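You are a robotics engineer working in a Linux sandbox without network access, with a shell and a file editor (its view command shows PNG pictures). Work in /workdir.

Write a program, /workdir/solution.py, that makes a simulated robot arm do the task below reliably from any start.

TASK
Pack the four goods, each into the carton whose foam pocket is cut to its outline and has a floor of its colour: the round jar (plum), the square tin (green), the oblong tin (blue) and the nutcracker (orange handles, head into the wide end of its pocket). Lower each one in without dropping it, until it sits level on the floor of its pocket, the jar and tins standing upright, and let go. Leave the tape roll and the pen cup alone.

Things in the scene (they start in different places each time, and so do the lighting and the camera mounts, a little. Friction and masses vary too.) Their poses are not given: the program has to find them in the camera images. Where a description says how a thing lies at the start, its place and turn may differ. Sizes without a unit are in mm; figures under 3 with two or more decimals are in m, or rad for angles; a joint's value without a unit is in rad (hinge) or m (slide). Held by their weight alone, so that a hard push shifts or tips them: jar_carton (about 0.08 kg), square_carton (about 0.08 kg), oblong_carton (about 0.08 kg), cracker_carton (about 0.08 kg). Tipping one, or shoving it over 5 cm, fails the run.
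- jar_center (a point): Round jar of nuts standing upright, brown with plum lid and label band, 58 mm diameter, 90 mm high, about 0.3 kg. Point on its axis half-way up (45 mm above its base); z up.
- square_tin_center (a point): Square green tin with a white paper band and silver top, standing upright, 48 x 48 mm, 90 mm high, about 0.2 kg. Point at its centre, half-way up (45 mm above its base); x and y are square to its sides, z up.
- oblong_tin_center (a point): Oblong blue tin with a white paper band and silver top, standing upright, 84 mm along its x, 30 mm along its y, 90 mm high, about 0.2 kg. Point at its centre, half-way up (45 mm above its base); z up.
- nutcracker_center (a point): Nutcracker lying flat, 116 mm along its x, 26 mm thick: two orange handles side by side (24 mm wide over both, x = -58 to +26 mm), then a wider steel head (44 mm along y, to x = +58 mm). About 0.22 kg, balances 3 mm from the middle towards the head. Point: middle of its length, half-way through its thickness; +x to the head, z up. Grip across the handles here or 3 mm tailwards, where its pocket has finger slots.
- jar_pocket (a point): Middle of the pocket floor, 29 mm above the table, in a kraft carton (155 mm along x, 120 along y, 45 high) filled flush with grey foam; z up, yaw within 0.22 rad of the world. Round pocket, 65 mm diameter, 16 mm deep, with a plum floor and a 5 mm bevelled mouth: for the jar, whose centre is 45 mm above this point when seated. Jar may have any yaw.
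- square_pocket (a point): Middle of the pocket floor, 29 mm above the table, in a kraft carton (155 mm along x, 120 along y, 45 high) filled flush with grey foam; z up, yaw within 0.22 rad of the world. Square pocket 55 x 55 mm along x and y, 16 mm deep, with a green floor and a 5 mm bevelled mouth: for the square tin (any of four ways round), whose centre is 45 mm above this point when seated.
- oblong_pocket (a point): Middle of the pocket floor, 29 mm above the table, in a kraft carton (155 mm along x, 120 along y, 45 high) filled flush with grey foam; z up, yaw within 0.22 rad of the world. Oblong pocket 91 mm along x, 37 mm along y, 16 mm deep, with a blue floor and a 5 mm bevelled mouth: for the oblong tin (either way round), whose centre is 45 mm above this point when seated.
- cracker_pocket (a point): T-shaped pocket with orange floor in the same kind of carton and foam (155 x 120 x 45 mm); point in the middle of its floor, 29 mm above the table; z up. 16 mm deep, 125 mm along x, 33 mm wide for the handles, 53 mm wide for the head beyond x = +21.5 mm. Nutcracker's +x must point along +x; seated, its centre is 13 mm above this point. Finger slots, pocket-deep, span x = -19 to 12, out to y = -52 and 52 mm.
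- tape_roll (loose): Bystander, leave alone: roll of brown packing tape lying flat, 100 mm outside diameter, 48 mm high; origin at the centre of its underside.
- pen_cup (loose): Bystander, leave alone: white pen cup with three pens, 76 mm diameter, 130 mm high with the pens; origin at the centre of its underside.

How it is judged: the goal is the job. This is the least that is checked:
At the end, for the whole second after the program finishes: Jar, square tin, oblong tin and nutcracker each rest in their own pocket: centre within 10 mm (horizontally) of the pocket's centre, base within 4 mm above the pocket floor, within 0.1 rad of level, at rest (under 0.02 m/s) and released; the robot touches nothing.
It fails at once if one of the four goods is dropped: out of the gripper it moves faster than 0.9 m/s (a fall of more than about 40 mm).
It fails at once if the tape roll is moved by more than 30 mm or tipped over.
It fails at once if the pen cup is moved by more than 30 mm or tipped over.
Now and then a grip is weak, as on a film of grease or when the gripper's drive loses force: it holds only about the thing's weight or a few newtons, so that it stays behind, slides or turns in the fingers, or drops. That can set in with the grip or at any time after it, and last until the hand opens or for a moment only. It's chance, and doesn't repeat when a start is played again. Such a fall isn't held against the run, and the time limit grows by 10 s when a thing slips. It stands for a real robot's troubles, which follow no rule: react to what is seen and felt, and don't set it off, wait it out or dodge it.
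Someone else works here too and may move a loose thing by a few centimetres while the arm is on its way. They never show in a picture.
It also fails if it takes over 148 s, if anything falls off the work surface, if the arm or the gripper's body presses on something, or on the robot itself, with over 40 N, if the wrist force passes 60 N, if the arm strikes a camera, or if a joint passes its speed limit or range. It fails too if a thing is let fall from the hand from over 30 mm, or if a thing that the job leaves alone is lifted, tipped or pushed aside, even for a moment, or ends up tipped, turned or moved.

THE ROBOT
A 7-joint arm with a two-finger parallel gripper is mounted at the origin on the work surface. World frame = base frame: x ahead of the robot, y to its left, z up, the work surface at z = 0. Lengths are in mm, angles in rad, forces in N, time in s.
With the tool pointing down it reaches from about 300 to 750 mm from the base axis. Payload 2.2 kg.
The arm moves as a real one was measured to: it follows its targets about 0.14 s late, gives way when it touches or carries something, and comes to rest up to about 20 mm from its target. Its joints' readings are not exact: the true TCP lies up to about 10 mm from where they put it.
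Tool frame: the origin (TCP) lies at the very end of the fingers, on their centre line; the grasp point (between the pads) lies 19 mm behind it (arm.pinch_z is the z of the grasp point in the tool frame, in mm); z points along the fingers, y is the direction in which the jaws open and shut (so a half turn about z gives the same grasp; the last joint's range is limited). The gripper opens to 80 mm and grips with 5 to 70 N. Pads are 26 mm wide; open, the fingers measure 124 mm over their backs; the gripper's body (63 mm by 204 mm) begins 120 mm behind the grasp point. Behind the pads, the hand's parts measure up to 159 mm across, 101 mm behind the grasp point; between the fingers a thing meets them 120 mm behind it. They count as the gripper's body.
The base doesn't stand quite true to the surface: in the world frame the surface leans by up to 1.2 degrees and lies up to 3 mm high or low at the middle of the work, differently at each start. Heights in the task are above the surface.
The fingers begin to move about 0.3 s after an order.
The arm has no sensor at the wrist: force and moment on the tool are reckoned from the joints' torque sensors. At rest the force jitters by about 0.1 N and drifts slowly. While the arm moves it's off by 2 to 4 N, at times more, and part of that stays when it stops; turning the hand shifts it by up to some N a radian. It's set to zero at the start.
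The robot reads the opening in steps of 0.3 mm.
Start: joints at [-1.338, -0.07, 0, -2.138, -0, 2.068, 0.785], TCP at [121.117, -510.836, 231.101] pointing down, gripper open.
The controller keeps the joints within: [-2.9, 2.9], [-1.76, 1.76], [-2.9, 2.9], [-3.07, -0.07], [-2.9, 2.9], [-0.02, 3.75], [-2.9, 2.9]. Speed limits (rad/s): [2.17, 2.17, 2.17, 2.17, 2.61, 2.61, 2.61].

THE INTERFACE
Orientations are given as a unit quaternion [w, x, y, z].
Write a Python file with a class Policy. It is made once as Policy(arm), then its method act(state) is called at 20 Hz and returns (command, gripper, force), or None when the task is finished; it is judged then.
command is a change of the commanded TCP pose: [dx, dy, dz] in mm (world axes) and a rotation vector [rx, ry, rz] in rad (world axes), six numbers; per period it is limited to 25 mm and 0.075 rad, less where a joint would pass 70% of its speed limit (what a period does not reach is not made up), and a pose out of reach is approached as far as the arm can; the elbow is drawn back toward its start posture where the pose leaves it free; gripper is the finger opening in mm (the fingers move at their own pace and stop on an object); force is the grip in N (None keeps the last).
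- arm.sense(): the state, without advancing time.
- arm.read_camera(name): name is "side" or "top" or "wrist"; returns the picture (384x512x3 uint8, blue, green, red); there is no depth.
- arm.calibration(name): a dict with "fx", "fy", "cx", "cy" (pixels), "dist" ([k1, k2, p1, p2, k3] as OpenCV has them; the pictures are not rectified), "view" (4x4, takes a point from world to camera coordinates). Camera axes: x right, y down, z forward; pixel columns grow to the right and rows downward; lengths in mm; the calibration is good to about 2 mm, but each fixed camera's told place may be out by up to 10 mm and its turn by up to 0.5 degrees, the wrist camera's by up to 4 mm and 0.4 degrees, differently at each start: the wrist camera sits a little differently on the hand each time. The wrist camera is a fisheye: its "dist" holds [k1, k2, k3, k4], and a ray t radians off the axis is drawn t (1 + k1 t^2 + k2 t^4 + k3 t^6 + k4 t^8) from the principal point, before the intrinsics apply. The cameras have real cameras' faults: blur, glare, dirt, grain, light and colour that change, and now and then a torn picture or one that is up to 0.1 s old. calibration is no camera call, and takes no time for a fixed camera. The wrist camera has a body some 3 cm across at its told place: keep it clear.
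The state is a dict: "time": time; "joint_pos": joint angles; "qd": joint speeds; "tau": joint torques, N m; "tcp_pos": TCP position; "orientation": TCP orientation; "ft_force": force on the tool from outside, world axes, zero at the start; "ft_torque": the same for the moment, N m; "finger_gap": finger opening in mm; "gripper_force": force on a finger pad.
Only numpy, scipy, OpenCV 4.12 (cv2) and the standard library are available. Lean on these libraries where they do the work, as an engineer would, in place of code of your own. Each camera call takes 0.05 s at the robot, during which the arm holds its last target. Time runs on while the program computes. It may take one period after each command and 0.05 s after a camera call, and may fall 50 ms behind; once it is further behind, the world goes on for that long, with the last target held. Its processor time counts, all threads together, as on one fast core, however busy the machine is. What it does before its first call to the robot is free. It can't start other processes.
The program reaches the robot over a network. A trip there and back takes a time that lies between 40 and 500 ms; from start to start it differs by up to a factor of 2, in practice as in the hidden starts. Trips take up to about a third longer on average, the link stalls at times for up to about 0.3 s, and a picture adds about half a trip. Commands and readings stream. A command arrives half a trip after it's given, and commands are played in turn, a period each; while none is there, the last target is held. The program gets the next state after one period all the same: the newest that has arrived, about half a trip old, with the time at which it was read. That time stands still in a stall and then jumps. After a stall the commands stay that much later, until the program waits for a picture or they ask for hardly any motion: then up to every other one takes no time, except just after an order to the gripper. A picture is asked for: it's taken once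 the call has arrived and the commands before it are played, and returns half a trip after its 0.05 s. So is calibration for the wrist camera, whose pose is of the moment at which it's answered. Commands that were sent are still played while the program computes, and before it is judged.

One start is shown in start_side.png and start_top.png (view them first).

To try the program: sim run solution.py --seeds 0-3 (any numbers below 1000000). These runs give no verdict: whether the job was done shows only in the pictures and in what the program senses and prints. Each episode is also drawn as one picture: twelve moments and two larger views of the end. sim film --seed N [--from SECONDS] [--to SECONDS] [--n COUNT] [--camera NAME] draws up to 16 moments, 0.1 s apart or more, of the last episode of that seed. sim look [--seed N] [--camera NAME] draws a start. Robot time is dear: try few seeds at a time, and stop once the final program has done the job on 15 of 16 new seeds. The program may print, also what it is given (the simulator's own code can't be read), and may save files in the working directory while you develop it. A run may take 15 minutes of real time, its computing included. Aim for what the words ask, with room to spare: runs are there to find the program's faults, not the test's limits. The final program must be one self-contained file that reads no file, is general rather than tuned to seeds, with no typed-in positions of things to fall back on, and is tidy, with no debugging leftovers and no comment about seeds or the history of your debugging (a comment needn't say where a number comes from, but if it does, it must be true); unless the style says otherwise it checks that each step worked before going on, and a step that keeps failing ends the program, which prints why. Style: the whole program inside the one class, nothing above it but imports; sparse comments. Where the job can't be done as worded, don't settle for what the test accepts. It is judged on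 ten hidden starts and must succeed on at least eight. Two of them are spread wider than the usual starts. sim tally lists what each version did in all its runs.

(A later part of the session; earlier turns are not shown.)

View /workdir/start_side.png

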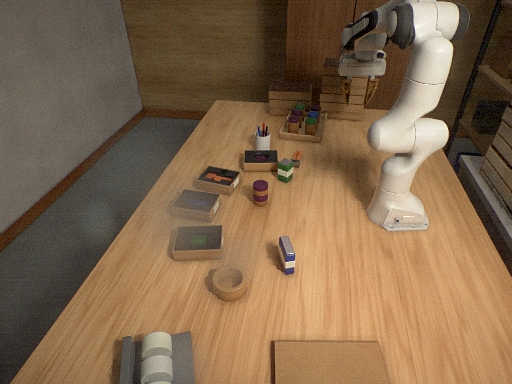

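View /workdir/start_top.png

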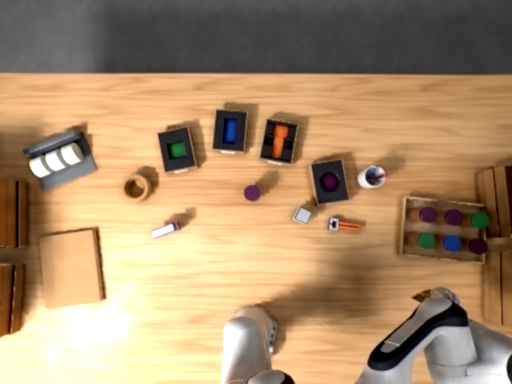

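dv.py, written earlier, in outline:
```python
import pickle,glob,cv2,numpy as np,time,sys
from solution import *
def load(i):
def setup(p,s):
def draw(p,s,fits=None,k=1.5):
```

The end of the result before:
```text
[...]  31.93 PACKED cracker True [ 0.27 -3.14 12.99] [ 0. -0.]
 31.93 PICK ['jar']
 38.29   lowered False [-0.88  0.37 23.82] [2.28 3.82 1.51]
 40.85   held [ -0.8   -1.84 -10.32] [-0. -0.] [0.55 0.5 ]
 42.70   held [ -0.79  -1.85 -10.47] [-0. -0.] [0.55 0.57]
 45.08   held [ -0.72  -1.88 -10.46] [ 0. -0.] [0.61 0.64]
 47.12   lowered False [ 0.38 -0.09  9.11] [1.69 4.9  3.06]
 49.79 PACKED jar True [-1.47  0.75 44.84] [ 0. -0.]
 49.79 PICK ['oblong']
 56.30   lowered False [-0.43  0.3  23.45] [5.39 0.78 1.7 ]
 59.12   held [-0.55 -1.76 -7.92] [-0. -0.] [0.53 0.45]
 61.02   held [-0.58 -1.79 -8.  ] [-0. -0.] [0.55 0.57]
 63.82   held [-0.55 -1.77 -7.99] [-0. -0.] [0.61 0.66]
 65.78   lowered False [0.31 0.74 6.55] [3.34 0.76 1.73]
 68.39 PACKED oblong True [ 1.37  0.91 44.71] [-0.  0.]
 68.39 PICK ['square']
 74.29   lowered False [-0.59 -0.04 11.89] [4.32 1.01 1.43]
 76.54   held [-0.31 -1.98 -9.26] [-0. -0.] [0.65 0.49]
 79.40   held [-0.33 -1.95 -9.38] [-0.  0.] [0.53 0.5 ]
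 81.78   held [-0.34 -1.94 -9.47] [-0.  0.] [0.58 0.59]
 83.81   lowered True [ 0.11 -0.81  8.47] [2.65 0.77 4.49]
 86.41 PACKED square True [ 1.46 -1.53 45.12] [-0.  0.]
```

```bash
cd /workdir; python3 dv.py 216184105 | awk '$1>28&&$1<40 || $1>88&&$1<113' | cut -c1-200; python3 dv.py 216184092 | awk '$1>66&&$1<90'| cut -c1-200
python3 - <<'E'
from dv import *
ims=[]
for i,ts in ((216184105,(32,36,39.3,54.6,96.8,112.5)),(216184092,(72,111.6,17.6)),(216184217,(17.4,25.2)),(216184098,(36.3,))):
    p,L=load(i)
    for t in ts:
        s=min(L['shots'],key=lambda s:abs(s['t']-t)); ims.append(draw(p,s,k=3)[400:1100,370:1010])
sheet(ims,4)
E
```

View /workdir/m.png

```text
 29.65 shot 9 [424.07 -96.98 157.94]
 29.65   locate oblong True [0.74 0.83] [-3.  -8.2 -6.5] [-0.09  0.01  0.04]
 29.65   locate cracker carton True [0.626] [ 3.4 -7.6  0.6] [-0.01  0.   -0.  ]
 29.65   locate oblong carton True [0.769] [-4.9  4.2  5.7] [-0.01 -0.   -0.02]
 29.65   locate square carton True [0.768] [ 3.2 -0.   1.4] [-0. -0. -0.]
 29.65   locate jar True [0.767] [-1.9 -8.2  0.6] [0. 0. 0.]
 29.65   locate square True [0.56] [2.9 1.2 1.5] [-0. -0. -0.]
 31.24 shot 10 [ 420.46 -105.72  107.69]
 31.24   locate oblong True [0.766] [-0.7 -5.1 -4.1] [-0.06  0.    0.  ]
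 32.15 shot 11 [ 419.03 -109.99  107.43]
 32.15   locate oblong True [0.736] [-0.1 -2.6 -3.5] [-0.02 -0.    0.  ]
 33.81   lowered False [-0.54  1.82  8.84] [-3.06  7.56 -0.12]
 35.16   jaws 28.05 44.716 [ 1.12 -2.8   1.54]
 36.02 shot 12 [ 420.64 -116.79   40.07]
 36.02   held [ -0.79  -3.19 -10.17] [-0. -0.] [0.38 0.24 0.3  0.31 0.28 0.43 0.19 0.23 0.24 0.27 0.26 0.27 0.23 0.25
 36.02 CARRY []
 39.27 shot 13 [514.69  32.8   99.29]
 39.27 SETBACK check_grip slips in the fingers
 39.27   held [  4.3   -2.89 -10.9 ] [0.39 0.  ] [0.13 0.45 0.28 0.28 0.34 0.22 0.46 0.37 0.36 0.35 0.21 0.36 0.37 0.37
 39.27 SETBACK carry slips in the fingers
 39.27 RECOVER ['oblong']
 39.27 PUT_DOWN []
 88.13 shot 26 [658.12 284.37 166.24]
 88.13   locate jar carton True [0.813] [-0.1  1.  -0.5] [-0.  0. -0.]
 88.13   locate jar True [0.77 0.76] [ 2.2 -0.6  1. ] [ 0.  0. -0.]
 88.13 PACKED jar True [ 1.93 -2.53 44.95] [-0. -0.]
 88.13 PICK ['oblong']
 90.66 shot 27 [503.94  36.43 158.26]
 90.66   locate oblong True [0.8  0.83] [-2.9 -0.5 -0.1] [ 0.01 -0.   -0.  ]
 90.66   locate cracker carton True [0.776] [ 1.4 -2.  -2.6] [ 0.01 -0.    0.  ]
 90.66   locate oblong carton True [0.813] [-2.2  0.5  2.1] [0.   0.01 0.  ]
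 90.66   locate square carton True [0.782] [-2.5  0.7 -1.2] [0. 0. 0.]
 90.66   locate jar carton True [0.771] [ 1.6  3.  -0.9] [-0. -0. -0.]
 90.66   locate square True [0.723] [ 0.6 -0.8 -1.3] [-0.    0.   -0.03]
 90.66   locate cracker True [0.63] [ 4.1 -5.  -2.3] [0.   0.   0.06]
 90.66   locate jar True [0.66] [ 1.3  2.8 -1.1] [0.   0.   0.06]
 92.95 shot 28 [500.33  34.73 110.93]
 92.95   locate oblong True [0.71 0.39 0.81] [-0.6  0.3 -0.1] [-0. -0. -0.]
 94.52   lowered False [-0.73  0.02  8.73] [1.56 5.39 1.28]
 95.97   jaws 29.7 5.257 [-0.62 -0.04 -0.04]
 96.85 shot 29 [502.17  35.79  54.72]
 96.85 SETBACK check_grip slips in the fingers
 96.85   held [-2.43 -0.13  9.64] [-0.01 -0.  ] [0.3  0.33 0.34 0.48 0.37 0.25 0.34 0.34 0.49 0.49 0.34 0.26 0.31 0.5
 96.85 SETBACK pick slips in the fingers
 96.85 RECOVER ['oblong']
 96.85 PUT_DOWN []
 99.28   lowered False [2.94 0.48 8.47] [1.05 4.93 4.5 ]
 99.28 RELEASE []
100.12   jaws 49.5 0.585 [2.1  0.43 1.65]
102.76 shot 30 [499.14  35.67 223.01]
102.76   locate cracker carton True [0.767] [ 0.1  0.1 -0.6] [-0. -0. -0.]
102.76   locate oblong carton True [0.788] [ 0.5  0.4 -2.2] [-0. -0.  0.]
102.76   locate square carton True [0.758] [ 0.4 -0.4 -0.9] [-0. -0. -0.]
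102.76   locate jar carton True [0.757] [ 0.4  0.7 -2.3] [-0.  0.  0.]
102.76   locate tape True [0.608] [-2.5  0.7  1. ] [ 0.    0.   -0.01]
102.76   locate cup True [0.689] [ 0.1 -5.6 -4.5] [ 0.   -0.    0.01]
102.76   locate square True [0.662] [-0.3 -0.8 -0.8] [0.   0.   0.02]
102.76   locate cracker True [0.642] [ 0.   0.1 -0.6] [-0. -0. -0.]
102.76   locate jar True [0.665] [ 0.7  0.5 -2.2] [0.   0.   0.03]
102.76 PACKED oblong False [-162.87  -75.27   13.11] [ 0.04 -0.01]
102.76 PICK ['oblong']
104.39 shot 31 [498.14  35.16 154.72]
104.39   locate oblong True [0.77 0.8 ] [1.4 0.2 3.6] [-0.   -0.04 -0.01]
104.39   locate cracker carton True [0.773] [-0.2  0.1 -0.3] [0. 0. 0.]
104.39   locate oblong carton True [0.812] [-0.8  0.1  2.4] [ 0.  0. -0.]
104.39   locate square carton True [0.826] [-0.6  1.   1. ] [ 0. -0.  0.]
104.39   locate jar carton True [0.765] [-0.7  0.1  2.2] [ 0. -0. -0.]
104.39   locate square True [0.713] [0.1 1.4 0.8] [ 0.   -0.   -0.02]
104.39   locate cracker True [0.64] [ 0.2 -0.4 -0.3] [ 0.   -0.    0.01]
104.39   locate jar True [0.682] [-1.   0.5  2. ] [-0.   -0.    0.08]
106.53 shot 32 [500.83  36.79 111.1 ]
106.53   locate oblong True [0.7  0.39 0.81] [-4.8  1.4 -5.9] [0.03 0.08 0.01]
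107.67 shot 33 [494.61  39.48 107.55]
107.67   locate oblong True [0.811] [-3.7  0.1 -1.7] [0.   0.06 0.01]
108.79 shot 34 [490.56  38.78 108.45]
108.79   locate oblong True [0.812] [-1.1  0.3 -0.8] [-0. -0. -0.]
110.38   lowered False [-0.38 -0.09  7.79] [2.08 4.4  1.62]
111.64   jaws 28.05 44.694 [-0.32 -0.39 -1.17]
112.52 shot 35 [489.29  39.63  42.55]
112.52 SETBACK check_grip slips in the fingers
112.52   held [  6.87  -0.17 -21.17] [-0.15 -0.  ] [0.32 0.24 0.41 0.34 0.51 0.46 0.22 0.34 0.35 0.5  0.52 0.1  0.33 0.28
112.52 SETBACK pick slips in the fingers
112.52 RECOVER ['oblong']
112.52 PUT_DOWN []
 67.03 shot 20 [ 631.4  -193.8   161.15]
 67.03   locate square carton True [0.876] [ 0.3 -0.1 -1.6] [ 0.   -0.01  0.  ]
 67.03   locate square True [0.69 0.27 0.72] [ 0.9 -1.6  3.4] [-0.    0.    0.02]
 67.03 PACKED square True [ 1.24 -0.9  45.03] [0. 0.]
 67.03 PICK ['jar']
 68.88 shot 21 [559.14 -56.12 157.24]
 68.88   locate jar True [0.6  0.1  0.87] [13.  -4.8 -5.5] [ 0.08  0.07 -0.04]
 68.88   locate oblong carton True [0.871] [-0.5  1.2 -1.9] [ 0. -0. -0.]
 68.88   locate square carton True [0.837] [ 1.4 -0.  -0.8] [ 0.    0.   -0.01]
 68.88   locate cup True [0.765] [-1.1 -0.1 -2.7] [ 0.   -0.    0.01]
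 68.88   locate oblong True [0.702] [ 0.1  1.9 -1.8] [ 0.   -0.   -0.05]
 68.88   locate square True [0.791] [ 2.  -0.4 -1.1] [ 0.   -0.   -0.01]
 72.14 shot 22 [574.04 -62.42 107.74]
 72.14   locate jar True [0.51 0.13] [1.6 4.  2.3] [ 0.06 -0.04  0.01]
 73.37 shot 23 [575.37 -57.8  109.52]
 73.37   locate jar True [0.66 0.66 0.12] [-0.6  4.7 -1.1] [0.1  0.01 0.01]
 74.84 shot 24 [574.94 -50.73 110.11]
 74.84   locate jar True [0.62 0.25] [-2.3  1.4  0.4] [0.04 0.05 0.01]
 76.10 shot 25 [573.26 -49.65 109.93]
 76.10   locate jar True [0.63 0.19] [-1.3  1.4  1.8] [0.06 0.03 0.  ]
 77.22 SETBACK pick cannot line up with it
 77.22 RECOVER ['jar']
 80.09 shot 26 [570.26 -49.52 218.05]
 80.09   locate oblong carton True [0.874] [1.4 1.1 0.1] [0. 0. 0.]
 80.09   locate square carton True [0.843] [0.9 1.4 1.1] [-0.  0.  0.]
 80.09   locate jar carton True [0.809] [-0.4  0.   0.3] [-0.    0.    0.01]
 80.09   locate cup True [0.729] [ 1.6 -0.3 -1.1] [-0.  0. -0.]
 80.09   locate oblong True [0.762] [1.6 0.9 0.2] [0.   0.   0.03]
 80.09   locate square True [0.757] [1.  1.6 1.1] [-0.    0.    0.01]
 80.09 PACKED jar False [  56.3  -187.54    8.9 ] [0.02 0.02]
 80.09 PICK ['jar']
 81.75 shot 27 [578.16 -67.59 149.85]
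 81.75   locate jar True [0.57 0.16 0.79] [-3.3  8.2 -2.5] [ 0.18  0.06 -0.03]
 81.75   locate oblong carton True [0.869] [-1.3 -0.4 -0.1] [-0. -0. -0.]
 81.75   locate square carton True [0.845] [-0.9 -0.4 -0.1] [ 0. -0. -0.]
 81.75   locate jar carton True [0.745] [-0.8  0.5 -1.2] [-0.  0. -0.]
 81.75   locate cup True [0.754] [-2.1 -1.4 -0.9] [ 0. -0.  0.]
 81.75   locate oblong True [0.724] [-1.6 -1.3 -0.1] [-0.   -0.   -0.03]
 81.75   locate square True [0.694] [-0.8 -0.6 -0.1] [ 0.    0.   -0.01]
 84.07 shot 28 [574.1  -56.92 110.03]
 84.07   locate jar True [0.66 0.66 0.17] [-1.2  4.1  0.8] [0.09 0.02 0.  ]
 85.49 shot 29 [572.12 -51.4  111.09]
 85.49   locate jar True [0.63 0.17] [-0.9  2.2  0.9] [ 0.06  0.02 -0.  ]
 86.67 shot 30 [571.84 -48.46 111.74]
 86.67   locate jar True [0.62 0.2 ] [-1.1  2.1  0.7] [ 0.06  0.02 -0.  ]
 87.83 shot 31 [570.66 -45.82 113.3 ]
 87.83   locate jar True [0.59 0.59] [-1.7  2.7 -0.2] [0.05 0.03 0.  ]
 88.72 SETBACK pick cannot line up with it
 88.72 RECOVER ['jar']
```

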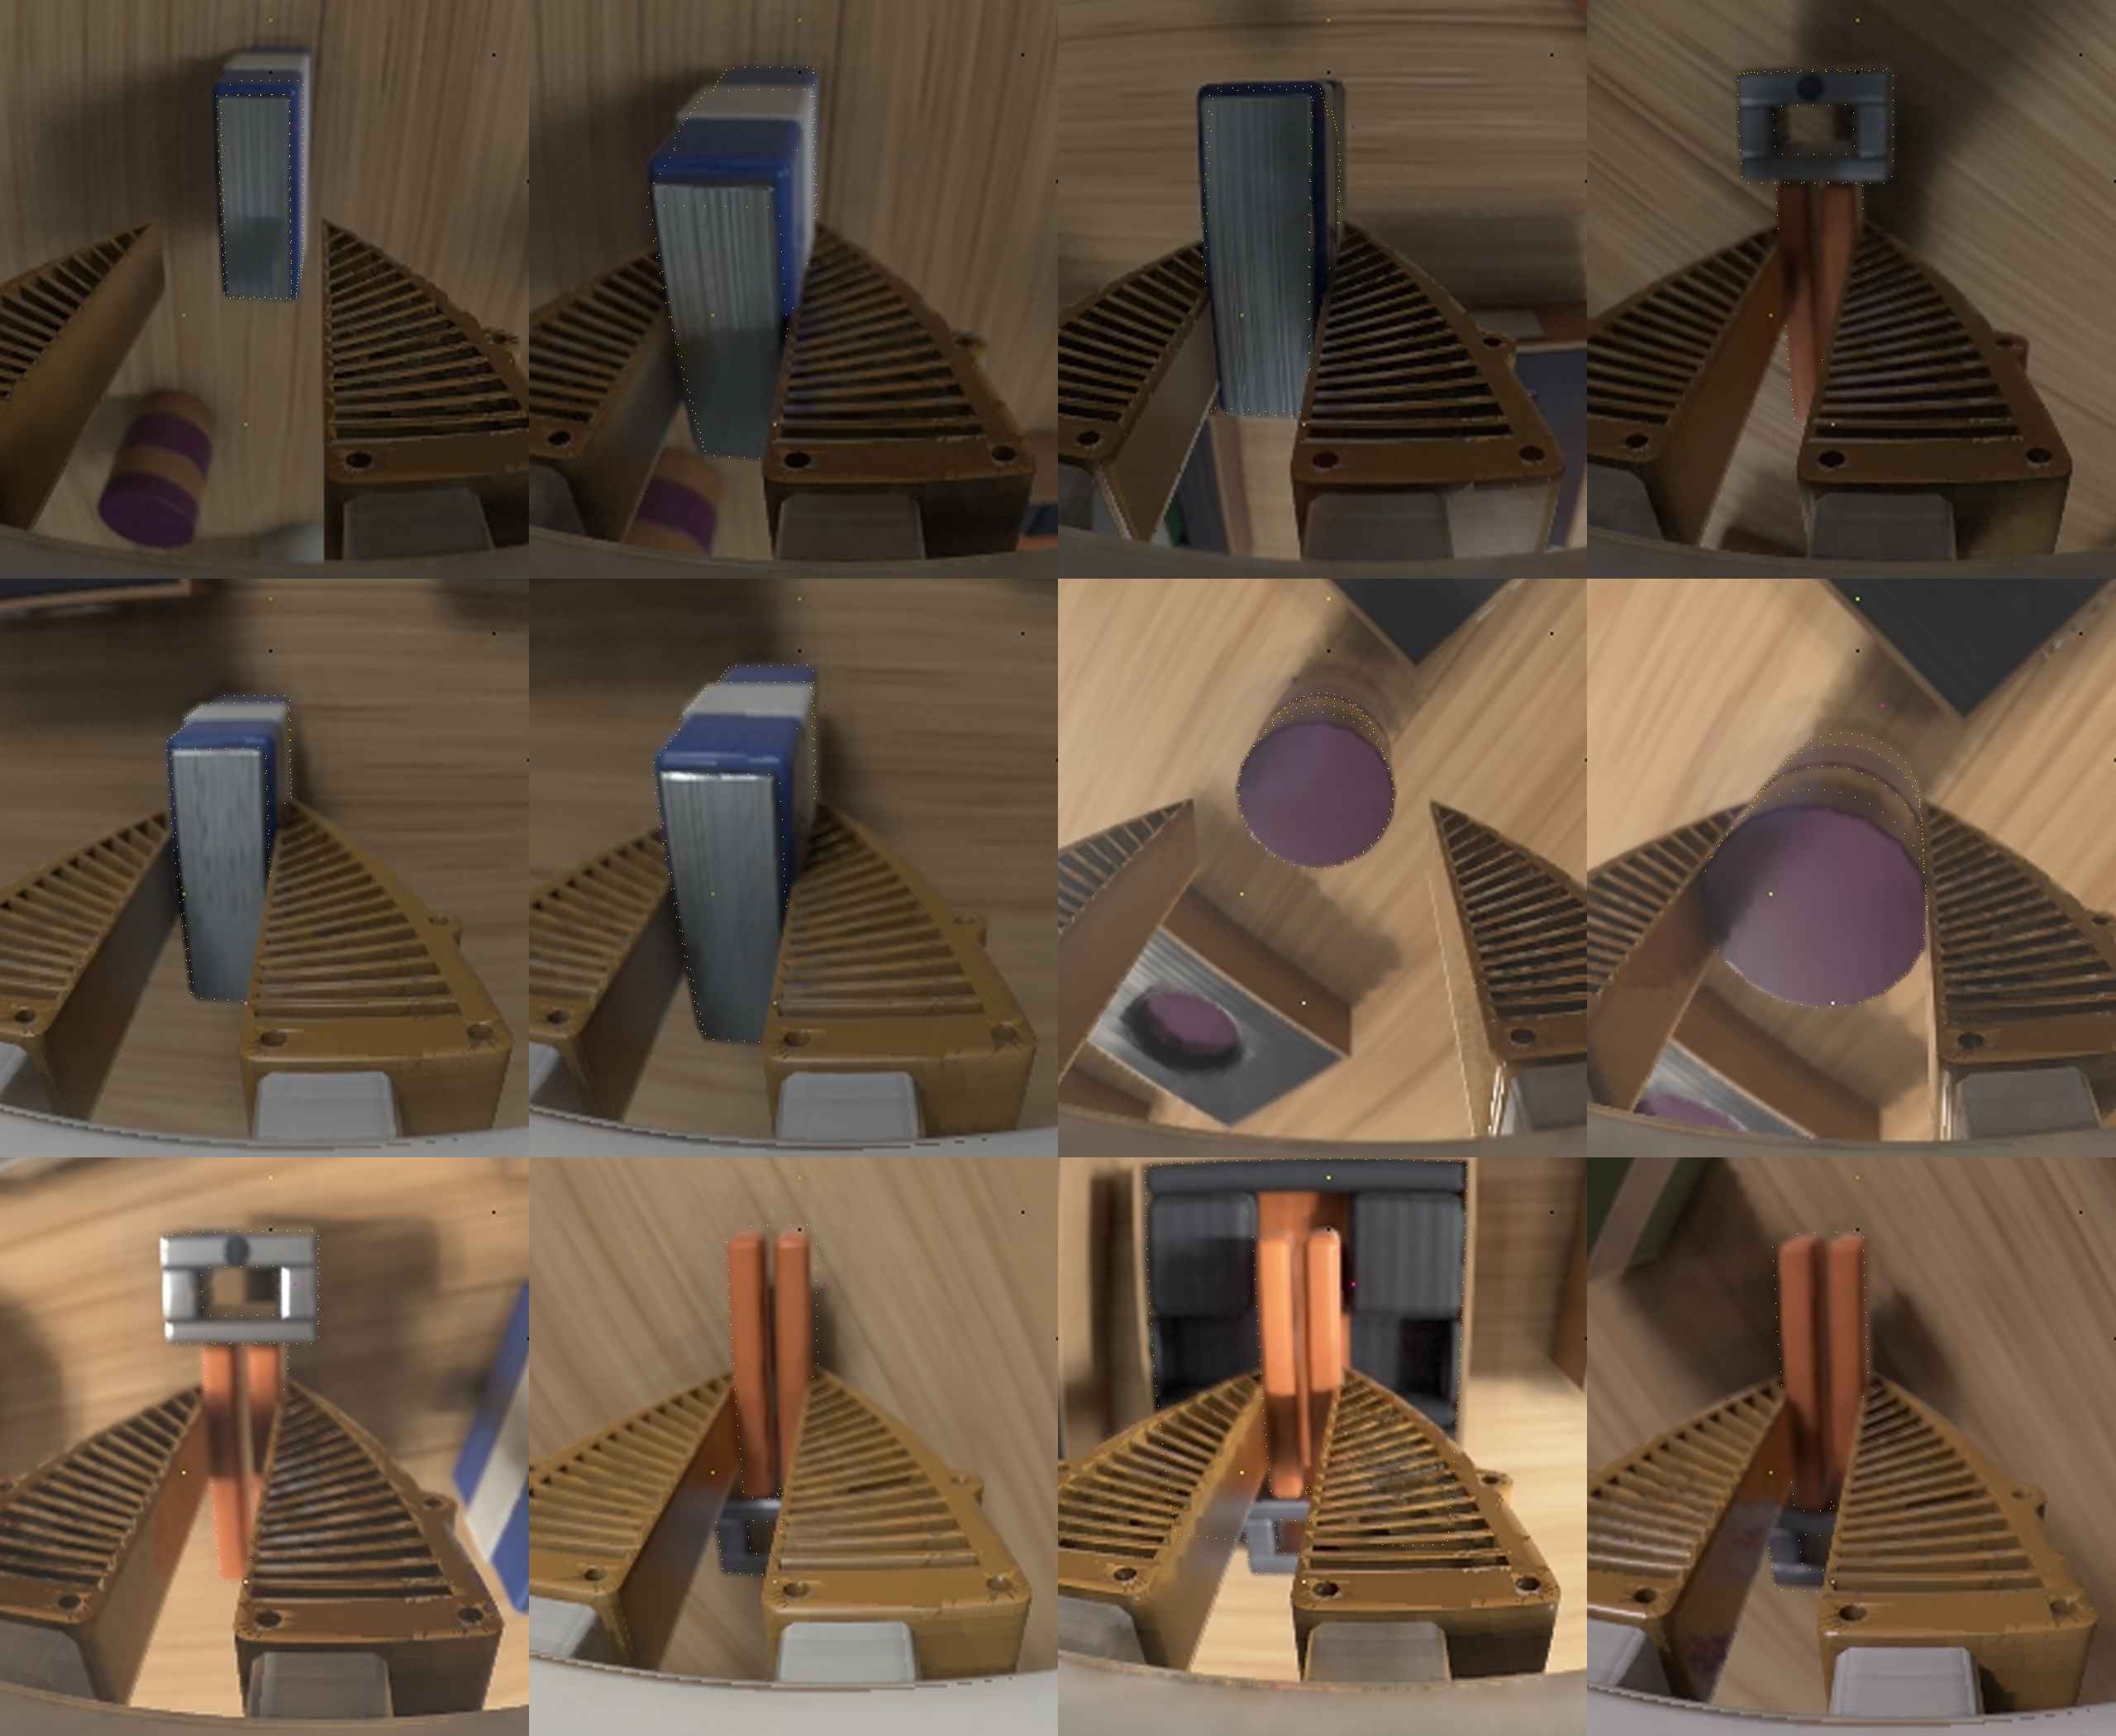

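```bash
cd /workdir; python3 dv.py 216184105 t 34.4 42.5 | awk 'NR%3==0' | cut -c1-150;  python3 dv.py 216184105 t 94.6 100.5 | awk 'NR%4==0' | cut -c1-150; python3 dv.py 216184217 t 12.8 17 | awk 'NR%2==0' | cut -c1-150
```

```text
34.51 [ 418.9 -113.7   21.2] [ 0.5 -1.2  1. ] [ 1. -2. -2.] [ 1.6 -4.6  4.5] [-3.5  6.   0.1] 53.9 0.0 pick/jaws
34.65 [ 418.9 -113.7   21.2] [ 0.8 -1.8  1.3] [ 1. -2. -3.] [ 1.6 -4.6  4.5] [-3.5  6.6  0.9] 53.9 0.0 pick/jaws
34.81 [ 418.9 -113.7   21.2] [ 0.7 -2.3  1.3] [ 1. -2. -4.] [ 1.6 -4.6  4.5] [-3.3  6.5  0. ] 43.2 0.0 pick/jaws
34.96 [ 418.9 -113.7   21.2] [ 0.9 -2.8  1.4] [ 1. -3. -5.] [ 1.6 -4.6  4.5] [-3.3  7.4  1.9] 28.6 36.8 pick/jaws
35.11 [ 418.9 -113.7   21.2] [ 1.1 -2.8  1.5] [ 0. -3. -5.] [ 1.6 -4.6  4.5] [-3.4  6.8  0.3] 28.1 44.7 pick/jaws
35.26 [ 418.9 -113.7   24.6] [ 1.1 -2.8 -1.8] [ 0. -3. -5.] [ 1.2 -3.7  4.3] [-3.4  6.7  0.3] 28.1 44.7 pick/move
35.40 [ 418.9 -113.7   32.9] [  1.1  -2.8 -10.1] [ 0. -3. -5.] [ 1.  -3.   4.3] [-3.3  6.3 -0.7] 28.1 44.7 pick/move
35.56 [ 418.9 -113.7   39.6] [ -0.8  -3.1 -15.4] [-3.  4. -2.] [ 1.  -2.4  4.3] [-3.1  6.8 -3.1] 28.1 44.7 pick/move
35.71 [ 418.9 -113.7   41.2] [ -1.3  -3.9 -11. ] [-8.  7.  2.] [ 1.3 -1.5  4.3] [-3.3  6.8 -2.5] 28.1 44.7 pick/check_grip
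35.86 [ 418.9 -113.7   41.2] [ 0.2 -4.1 -3.9] [-11.   3.   4.] [ 1.4 -0.3  4.3] [-3.2  7.9 -2.4] 28.1 44.7 pick/check_grip
36.55 [ 418.9 -113.7   46.1] [ 1.  -2.5 -6.4] [-8. -2.  4.] [1.1 0.5 4.3] [-4.   6.  -1.3] 29.2 18.2 carry/move
36.69 [ 418.9 -113.7   55. ] [  0.3  -2.2 -14.7] [-6.  0.  2.] [0.9 1.  4.3] [-2.9  5.2 -1.8] 29.2 18.2 carry/move
36.85 [ 419.3 -113.1   57.4] [ -1.5  -2.2 -12. ] [-4.  4. -5.] [1.1 1.4 4.3] [-3.7  5.5 -3.4] 28.1 45.0 carry
37.00 [ 423.1 -108.2   57.4] [-4.1 -6.9 -4.8] [-10.   1. -50.] [1.1 1.5 4.3] [-2.9  5.2 -1.9] 28.1 45.0 carry
37.15 [429.  -97.3  57.4] [ -7.9 -15.1  -2.6] [ -17.   -1. -118.] [1.  1.5 4.3] [-3.5  5.6 -4. ] 28.1 45.0 carry
37.29 [438.7 -81.4  57.4] [-14.  -24.6  -2.2] [ -26.   -1. -197.] [1.  1.5 4.3] [-2.4  5.3 -2.1] 28.1 45.0 carry
37.45 [448.4 -63.1  57.4] [-16.1 -29.3  -1.4] [ -28.   -7. -235.] [1.  1.5 4.3] [-2.6  4.2 -1.7] 28.1 45.0 carry
37.59 [457.8 -44.7  57.4] [-17.4 -31.2  -0.7] [ -28.  -12. -255.] [1.  1.5 4.3] [-5.1  4.7 -1.7] 28.1 45.0 carry
37.75 [467.6 -26.5  57.4] [-17.3 -29.7  -0.1] [ -25.  -16. -249.] [1.  1.5 4.3] [-4.5  3.2 -1.5] 28.1 45.0 carry
37.90 [478.7  -9.   57.5] [-18.7 -28.9   0.1] [ -23.  -21. -249.] [1.  1.5 4.3] [-4.1  4.7 -2. ] 28.1 45.0 carry
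38.04 [488.    4.8  68.7] [-18.5 -26.5 -11. ] [ -23.  -27. -259.] [1.  1.5 4.3] [-5.3  4.3 -2.6] 28.1 45.0 carry
38.19 [497.3  17.4  82.2] [-18.9 -24.3 -20.8] [ -22.  -29. -266.] [1.  1.5 4.3] [-4.6  2.5 -3.6] 28.1 45.0 carry
38.34 [505.8  26.5  93. ] [-18.4 -21.  -19.4] [ -19.  -27. -236.] [1.1 1.5 4.3] [-4.8  1.3 -3.2] 28.1 45.0 carry
38.50 [511.9  31.5  99.8] [-14.3 -14.7 -10.9] [ -15.  -23. -163.] [1.1 1.5 4.3] [-5.   2.4 -2.2] 28.1 45.0 carry
38.64 [514.4  33.4 102.5] [-8.6 -9.2 -4.3] [-12. -16. -93.] [1.1 1.5 4.3] [-2.6  2.4 -1.4] 28.1 45.0 carry
38.79 [514.4  33.4 102.5] [-2.3 -4.8 -1. ] [-10.  -7. -30.] [1.1 1.6 4.2] [-4.9  1.8 -1.6] 28.1 45.0 carry/check_grip/settle
38.94 [514.4  33.4 102.5] [ 0.6 -2.9 -1.7] [ -9.  -3. -12.] [0.9 1.9 4.2] [-4.4  1.6 -1.9] 28.1 45.0 carry/check_grip/settle
39.10 [514.4  33.4 102.5] [ 0.6 -1.8 -3.1] [ -8.  -1. -10.] [0.4 2.2 4.5] [-4.2  2.2 -0.8] 28.1 45.0 carry/check_grip/settle
39.73 [514.4  33.4 100.1] [ 0.1 -0.7 -0.9] [-5.  0. -5.] [0.3 2.3 5.1] [-4.2  2.4 -1.4] 28.1 45.0 recover/put_down/lower
39.85 [514.4  33.4  94.6] [ 0.1 -0.6  4.6] [-4.  1. -4.] [0.3 2.5 5.1] [-4.5  2.1 -1.6] 28.1 45.0 recover/put_down/lower
40.03 [514.4  33.4  88.6] [-0.7 -0.4  8.5] [-3.  1. -3.] [0.3 2.6 5.1] [-3.5  1.9 -1.5] 28.1 45.0 recover/put_down/lower
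40.17 [514.4  33.4  82.7] [-1.2 -0.3 10.8] [-2.  1. -3.] [0.6 2.6 5.1] [-4.1  2.2  0.1] 28.1 45.0 recover/put_down/lower
40.33 [514.4  33.4  76.7] [-1.3 -0.2 11. ] [-1.  0. -2.] [0.9 2.7 5.1] [-5.2  2.7 -2. ] 28.1 45.0 recover/put_down/lower
40.48 [514.4  33.4  70.8] [-1.2 -0.1 10.2] [-0.  0. -3.] [1.1 2.7 5.1] [-4.6  2.6 -0.8] 28.1 45.0 recover/put_down/lower
40.62 [514.4  33.4  64.9] [-0.9  0.1 10.2] [ 0.  0. -3.] [1.4 2.7 5.1] [-2.9  2.4 -0.2] 28.1 45.0 recover/put_down/lower
40.78 [514.4  33.4  58.9] [-0.5  0.3  9.9] [ 1.  0. -3.] [1.5 2.7 5.1] [-3.8  3.2 -2.1] 28.1 45.0 recover/put_down/lower
40.93 [514.4  33.4  53. ] [-0.3  0.4 10. ] [ 2.  0. -3.] [1.6 2.6 5.1] [-3.4  2.2 -0.5] 28.1 45.0 recover/put_down/lower
41.08 [514.4  33.4  47.1] [-0.2  0.5 10.5] [ 2.  0. -3.] [1.7 2.5 5.1] [-4.   2.3 -0.4] 28.1 45.0 recover/put_down/lower
41.23 [514.4  33.4  41.1] [-0.2  0.6 10.2] [ 2.  0. -3.] [1.7 2.3 5.1] [-4.   2.7 -0.4] 28.1 45.0 recover/put_down/lower
41.38 [514.4  33.4  35.2] [-0.2  0.8 10.2] [ 3. -0. -3.] [1.7 2.2 5.1] [-5.   2.1  0.2] 28.1 45.0 recover/put_down/lower
41.52 [514.4  33.4  29.3] [-0.2  0.8 10.6] [ 3. -0. -3.] [1.8 2.  5.1] [-4.6  3.4 -0.5] 28.1 45.0 recover/put_down/lower
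41.68 [514.4  33.4  23.3] [-0.2  0.9 10.4] [ 4. -0. -3.] [1.8 1.8 5.1] [-5.8  1.8 -0. ] 28.1 45.0 recover/put_down/lower
41.83 [514.4  33.4  21.3] [0.8 0.9 9.3] [ 4. -3. -3.] [1.8 1.7 5.1] [-5.   0.9  7.3] 28.1 45.0 recover/put_down/lower/settle
41.98 [514.4  33.4  21.3] [0.8 1.  9.3] [ 3. -3. -3.] [1.8 1.7 5.1] [-5.   1.3  7.4] 28.1 45.0 recover/put_down/lower/settle
42.12 [514.4  33.4  21.3] [0.8 1.  9.3] [ 3. -3. -2.] [1.8 1.7 5.1] [-5.1  1.3  7.6] 28.1 45.0 recover/put_down/lower/settle
42.28 [514.4  33.4  25.5] [0.8 1.  5.1] [ 2. -3. -2.] [1.8 1.7 5.1] [-5.2  1.3  7.6] 28.1 45.0 recover/put_down/release/move
42.43 [514.4  33.4  29.6] [0.8 1.1 1. ] [ 2. -3. -2.] [1.8 1.7 5.1] [-5.3  1.4  7.4] 28.1 45.0 recover/put_down/release/move
94.78 [499.5  35.3  33.4] [-1.1 -0.2 -0.1] [-1.  3. -1.] [0.9 2.3 5. ] [1.1 4.1 1.6] 53.9 0.0 pick/settle
94.97 [499.5  35.3  33.4] [-0.7 -0.2 -0. ] [-0.  1. -1.] [1.1 2.3 5.1] [1.6 4.4 2.1] 53.9 0.0 pick/jaws
95.17 [499.5  35.3  33.4] [-0.6 -0.1 -0. ] [-0.  1. -1.] [1.1 2.3 5.1] [1.8 4.5 2.3] 53.9 0.0 pick/jaws
95.37 [499.5  35.3  33.4] [-0.6 -0.  -0. ] [ 0.  1. -1.] [1.1 2.3 5.1] [1.4 4.3 2.4] 48.7 0.0 pick/jaws
95.58 [499.5  35.3  33.4] [-0.6 -0.  -0. ] [ 0.  1. -1.] [1.1 2.3 5.1] [1.2 3.8 1.9] 28.6 34.9 pick/jaws
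95.78 [499.5  35.3  33.4] [-0.6 -0.1 -0. ] [ 1.  1. -1.] [1.1 2.3 5.1] [1.2 3.6 1.8] 28.6 25.1 pick/jaws
95.97 [499.5  35.3  34. ] [-0.6 -0.  -0.6] [ 1.  1. -1.] [1.2 2.3 5.1] [1.3 3.7 2. ] 29.7 5.3 pick/move
96.17 [499.5  35.3  41.7] [-0.6 -0.  -8.3] [ 1.  1. -1.] [1.4 2.3 5.1] [0.8 3.5 1.2] 29.7 5.3 pick/move
96.38 [499.5  35.3  51.7] [ -0.5  -0.  -14.5] [ 1.  1. -1.] [1.6 2.3 5.1] [ 1.2  5.1 -0.8] 29.7 5.3 pick/move
96.58 [499.5  35.3  53.4] [ 1.4  0.3 -5.1] [ 2.  1. -1.] [1.4 2.3 5.1] [ 0.7  3.8 -0.8] 29.7 5.3 pick/check_grip
97.32 [499.5  35.3  52.2] [2.6 0.5 2.5] [ 3. -4. -1.] [0.5 2.1 4.8] [ 1.1  4.2 -0.3] 29.7 5.3 recover/put_down/lower
97.52 [499.5  35.3  45.5] [2.4 0.5 9. ] [ 3. -4. -1.] [-0.5  1.9  4.5] [1.5 4.8 0.9] 29.7 5.3 recover/put_down/lower
97.72 [499.5  35.3  37.5] [ 0.6  0.4 13. ] [ 2. -3. -1.] [-0.9  1.8  4.5] [1.8 4.6 0.7] 29.7 5.3 recover/put_down/lower
97.92 [499.5  35.3  29.5] [-1.   0.4 12.7] [ 2. -1. -1.] [-0.8  1.6  4.5] [2.7 4.6 2.2] 29.7 5.3 recover/put_down/lower
98.12 [499.5  35.3  21.6] [-1.3  0.4 12.5] [ 1.  0. -0.] [-0.4  1.5  4.5] [2.6 4.2 2.9] 29.7 5.3 recover/put_down/lower
98.32 [499.5  35.3  13.6] [-1.2  0.4 12.5] [ 1.  1. -0.] [-0.   1.4  4.5] [1.4 4.4 1.4] 29.7 5.3 recover/put_down/lower
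98.53 [499.5  35.3   5.7] [-1.1  0.4 12.4] [0. 0. 0.] [0.3 1.3 4.5] [1.7 3.2 1. ] 29.7 5.3 recover/put_down/lower
98.72 [499.5  35.3  -2.3] [-1.2  0.4 12.4] [ 0. -0.  0.] [0.6 1.1 4.5] [1.4 4.1 2.3] 29.7 5.3 recover/put_down/lower
98.92 [499.5  35.3  -6.2] [-1.1  0.4  8.7] [ 0.  0. -0.] [1.  1.  4.5] [-0.3  3.7  5.3] 29.7 6.9 recover/put_down/lower
99.12 [499.5  35.3  -6.2] [2.7 0.5 8.6] [ 1. -6. -1.] [1.  1.  4.5] [1.4 4.9 4. ] 29.7 5.3 recover/put_down/lower/settle
99.32 [499.5  35.3  -3.8] [2.9 0.5 6. ] [ 1. -6. -1.] [1.  1.  4.5] [1.1 4.9 4.6] 30.0 5.3 recover/put_down/release/move
99.53 [499.5  35.3   1.2] [3.  0.5 1.2] [ 1. -6. -1.] [1.  1.  4.5] [1.4 4.3 2.7] 30.0 4.9 recover/put_down/release/jaws
99.72 [499.5  35.3   1.2] [2.6 0.5 1.8] [ 1. -5. -1.] [1.  1.  4.5] [ 2.   3.9 -0.4] 29.7 5.2 recover/put_down/release/jaws
99.92 [499.5  35.3   1.2] [2.5 0.5 1.7] [ 1. -4. -1.] [1.  1.  4.5] [ 1.6  4.  -0.4] 31.4 0.4 recover/put_down/release/jaws
100.12 [499.5  35.3   2.2] [2.1 0.4 0.7] [ 1. -3. -1.] [0.8 1.  4.4] [1.8 4.2 0.3] 49.5 0.6 recover/put_down/release/move
100.33 [499.5  35.3  15.1] [  1.9   0.4 -12. ] [ 1. -2. -1.] [0.1 0.8 4.4] [ 1.8  4.2 -0.7] 52.0 0.1 recover/put_down/release/move
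12.85 [331.7 348.1  49.5] [0.9 1.2 2.2] [-39.  18.   3.] [1.7 1.2 4.4] [5.7 2.5 0.4] 48.1 0.0 pick/move
12.95 [331.8 348.   48.5] [1.9 2.5 3. ] [-45.  19.   3.] [1.6 1.1 4.4] [4.7 2.3 1.5] 48.1 0.0 pick/move
13.05 [331.8 348.   47.3] [3.3 3.6 3. ] [-28.   8.   3.] [1.3 0.8 4.4] [4.2 2.7 0.9] 48.1 0.0 pick/feel_for_support/lower
13.15 [331.8 348.   44.5] [3.7 2.7 3.8] [-13.  -1.   1.] [0.8 0.4 4.4] [5.1 3.1 1.7] 48.1 0.0 pick/feel_for_support/lower
13.25 [331.8 348.   40.5] [3.  0.6 5.8] [-7. -4. -1.] [0.3 0.2 4.4] [6.2 2.7 2.5] 48.1 0.0 pick/feel_for_support/lower
13.35 [331.8 348.   36.5] [ 2.3 -0.7  7.9] [-5. -5. -1.] [-0.1  0.3  4.4] [6.2 3.9 2.3] 48.1 0.0 pick/feel_for_support/lower
13.45 [331.8 348.   32.6] [ 1.6 -1.4 10.4] [-4. -6. -1.] [-0.4  0.5  4.4] [6.1 3.6 1.3] 48.1 0.0 pick/feel_for_support/lower
13.55 [331.8 348.   28.6] [ 0.6 -1.8 12.6] [-3. -6.  0.] [-0.5  0.8  4.4] [6.  2.6 0.8] 48.1 0.0 pick/feel_for_support/lower
13.65 [331.8 348.   24.6] [-0.2 -1.8 13.9] [-2. -6.  1.] [-0.5  1.   4.4] [6.2 3.9 1.8] 48.1 0.0 pick/feel_for_support/lower
13.75 [331.8 348.   20.6] [-0.7 -1.7 14.2] [-1. -4.  2.] [-0.4  1.3  4.4] [6.4 2.4 1. ] 48.1 0.0 pick/feel_for_support/lower
13.85 [331.8 348.   16.6] [-1.  -1.5 14. ] [-0. -3.  2.] [-0.3  1.5  4.4] [6.6 2.5 1.3] 48.1 0.0 pick/feel_for_support/lower
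13.95 [331.8 348.   12.6] [-1.3 -1.5 13.6] [ 0. -1.  2.] [-0.1  1.8  4.4] [6.2 2.1 1.1] 48.1 0.0 pick/feel_for_support/lower
14.05 [331.8 348.    8.7] [-1.5 -1.5 13.2] [1. 1. 2.] [0.1 2.  4.4] [6.  1.8 2.4] 48.1 0.0 pick/feel_for_support/lower
14.15 [331.8 348.    4.7] [-1.7 -1.4 13.1] [1. 2. 1.] [0.3 2.2 4.4] [5.8 1.4 1.5] 48.1 0.0 pick/feel_for_support/lower
14.25 [331.8 348.    0.7] [-1.5 -0.8 13.4] [2. 3. 1.] [0.6 2.4 4.4] [6.2 3.  0.2] 48.1 0.0 pick/feel_for_support/lower
14.35 [331.8 348.   -3.3] [-1.3 -0.2 13.6] [ 2.  4. -1.] [0.8 2.4 4.4] [5.1 2.8 0.9] 48.1 0.0 pick/feel_for_support/lower
14.45 [331.8 348.   -5.3] [-0.9  0.2 12.7] [ 2.  4. -1.] [0.9 2.4 4.4] [ 2.4 -1.  14. ] 48.1 7.1 pick/feel_for_support/lower/settle
14.55 [331.8 348.   -5.3] [-0.7  0.5 12.9] [2. 3. 1.] [0.9 2.4 4.4] [ 2.  -1.3 13.4] 48.1 6.1 pick/feel_for_support/lower/settle
14.65 [331.8 348.   -5.3] [-0.7  0.5 12.9] [1. 2. 2.] [0.9 2.4 4.4] [ 2.1 -1.3 14. ] 48.1 6.2 pick/feel_for_support/lower/settle
14.74 [331.8 348.   -5.3] [-0.7  0.5 12.9] [0. 1. 3.] [0.9 2.4 4.4] [ 1.9 -1.5 13.9] 48.1 6.4 pick/feel_for_support/lower/settle
14.85 [331.8 348.   -4.3] [-0.7  0.5 11.9] [-0.  1.  3.] [0.9 2.4 4.4] [ 1.9 -1.4 14.4] 48.1 6.5 pick/feel_for_support/move
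14.95 [331.8 348.    0.7] [-0.7  0.5  6.9] [-0.  0.  3.] [0.9 2.4 4.4] [ 2.1 -1.6 14.4] 48.1 6.6 pick/feel_for_support/move
15.05 [331.8 348.    7.6] [-0.8  0.4  0.1] [-1.  0.  4.] [0.9 2.4 4.4] [ 3.2 -1.1 12. ] 48.1 5.6 pick/feel_for_support/move
15.15 [331.8 348.   10.6] [-0.8  0.2 -2.1] [-2.  0.  4.] [0.9 2.4 4.4] [4.9 0.4 4. ] 48.1 1.7 pick/feel_for_support/move
15.24 [331.8 348.   10.6] [-0.7  0.2 -1.7] [-2.  0.  4.] [1.  2.4 4.4] [5.8 1.2 1.1] 48.1 0.7 pick/settle
15.35 [331.8 348.   10.6] [-0.5  0.4 -0.8] [-1. -1.  3.] [1.1 2.3 4.4] [ 6.1  1.5 -0. ] 48.1 0.0 pick/settle
15.45 [331.8 348.   10.6] [-0.   0.5 -0.1] [-0. -2.  3.] [1.1 2.2 4.4] [5.6 2.2 0.9] 48.1 0.0 pick/settle
15.54 [331.8 348.   10.6] [0.4 0.4 0.1] [-0. -2.  2.] [1.1 2.1 4.3] [5.9 1.5 0.2] 48.1 0.0 pick/settle
15.64 [331.8 348.   10.6] [0.7 0.1 0.1] [-0. -2.  2.] [1.1 2.1 4.3] [5.8 1.8 0.8] 48.1 0.0 pick/jaws
15.73 [331.8 348.   10.6] [ 1.  -0.2  0.1] [-0. -3.  1.] [1.1 2.1 4.3] [5.6 2.  0.7] 48.1 0.0 pick/jaws
15.85 [331.8 348.   10.6] [ 1.3 -0.5  0.1] [-1. -3.  0.] [1.1 2.1 4.3] [5.  2.  1.4] 48.1 0.0 pick/jaws
15.95 [331.8 348.   10.6] [ 1.3 -0.5  0.1] [-1. -3.  0.] [1.1 2.1 4.3] [5.1 2.  1.1] 48.1 0.0 pick/jaws
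15.98 [331.8 348.   10.6] [ 1.4 -0.5  0.1] [-1. -3.  0.] [1.1 2.1 4.3] [5.  2.1 1.1] 48.1 0.0 pick/jaws
16.15 [331.8 348.   10.6] [ 1.3 -0.5  0.1] [-1. -4.  1.] [1.1 2.1 4.3] [4.8 2.  1.3] 35.5 0.0 pick/jaws
16.25 [331.8 348.   10.6] [ 1.3 -0.5  0.1] [-1. -4.  1.] [1.1 2.1 4.3] [3.8 1.9 0.2] 25.6 0.3 pick/jaws
16.33 [331.8 348.   10.6] [ 1.3 -0.3  0.6] [-1. -4.  1.] [1.1 2.1 4.3] [ 4.3  0.9 -0. ] 22.3 44.4 pick/jaws
16.45 [331.8 348.   11.1] [ 1.3 -0.3  0. ] [-1. -4.  2.] [0.9 2.2 4.2] [ 4.2  1.2 -0. ] 22.3 44.4 pick/move
16.54 [331.8 348.   13.9] [ 1.3 -0.3 -2.7] [-2. -5.  2.] [0.7 2.2 4.2] [ 4.4  1.3 -0.1] 22.3 44.4 pick/move
16.65 [331.8 348.   18.9] [ 1.3 -0.3 -7.8] [-2. -5.  2.] [0.4 2.3 4.2] [ 4.7  1.7 -0.1] 22.3 44.4 pick/move
16.74 [331.8 348.   25. ] [  1.3  -0.5 -13.8] [-3. -5.  2.] [0.2 2.3 4.2] [ 4.7  1.7 -0.5] 22.3 44.4 pick/move
16.84 [331.8 348.   28.9] [  0.8  -1.5 -17.3] [-6. -3.  1.] [0.1 2.5 4.2] [ 4.7  1.4 -1.9] 22.3 44.4 pick/move
16.95 [331.8 348.   30.6] [  0.4  -2.6 -16.5] [-9. -2. -0.] [0.  2.9 4.2] [ 4.   1.3 -2.4] 22.3 44.4 pick/move
```

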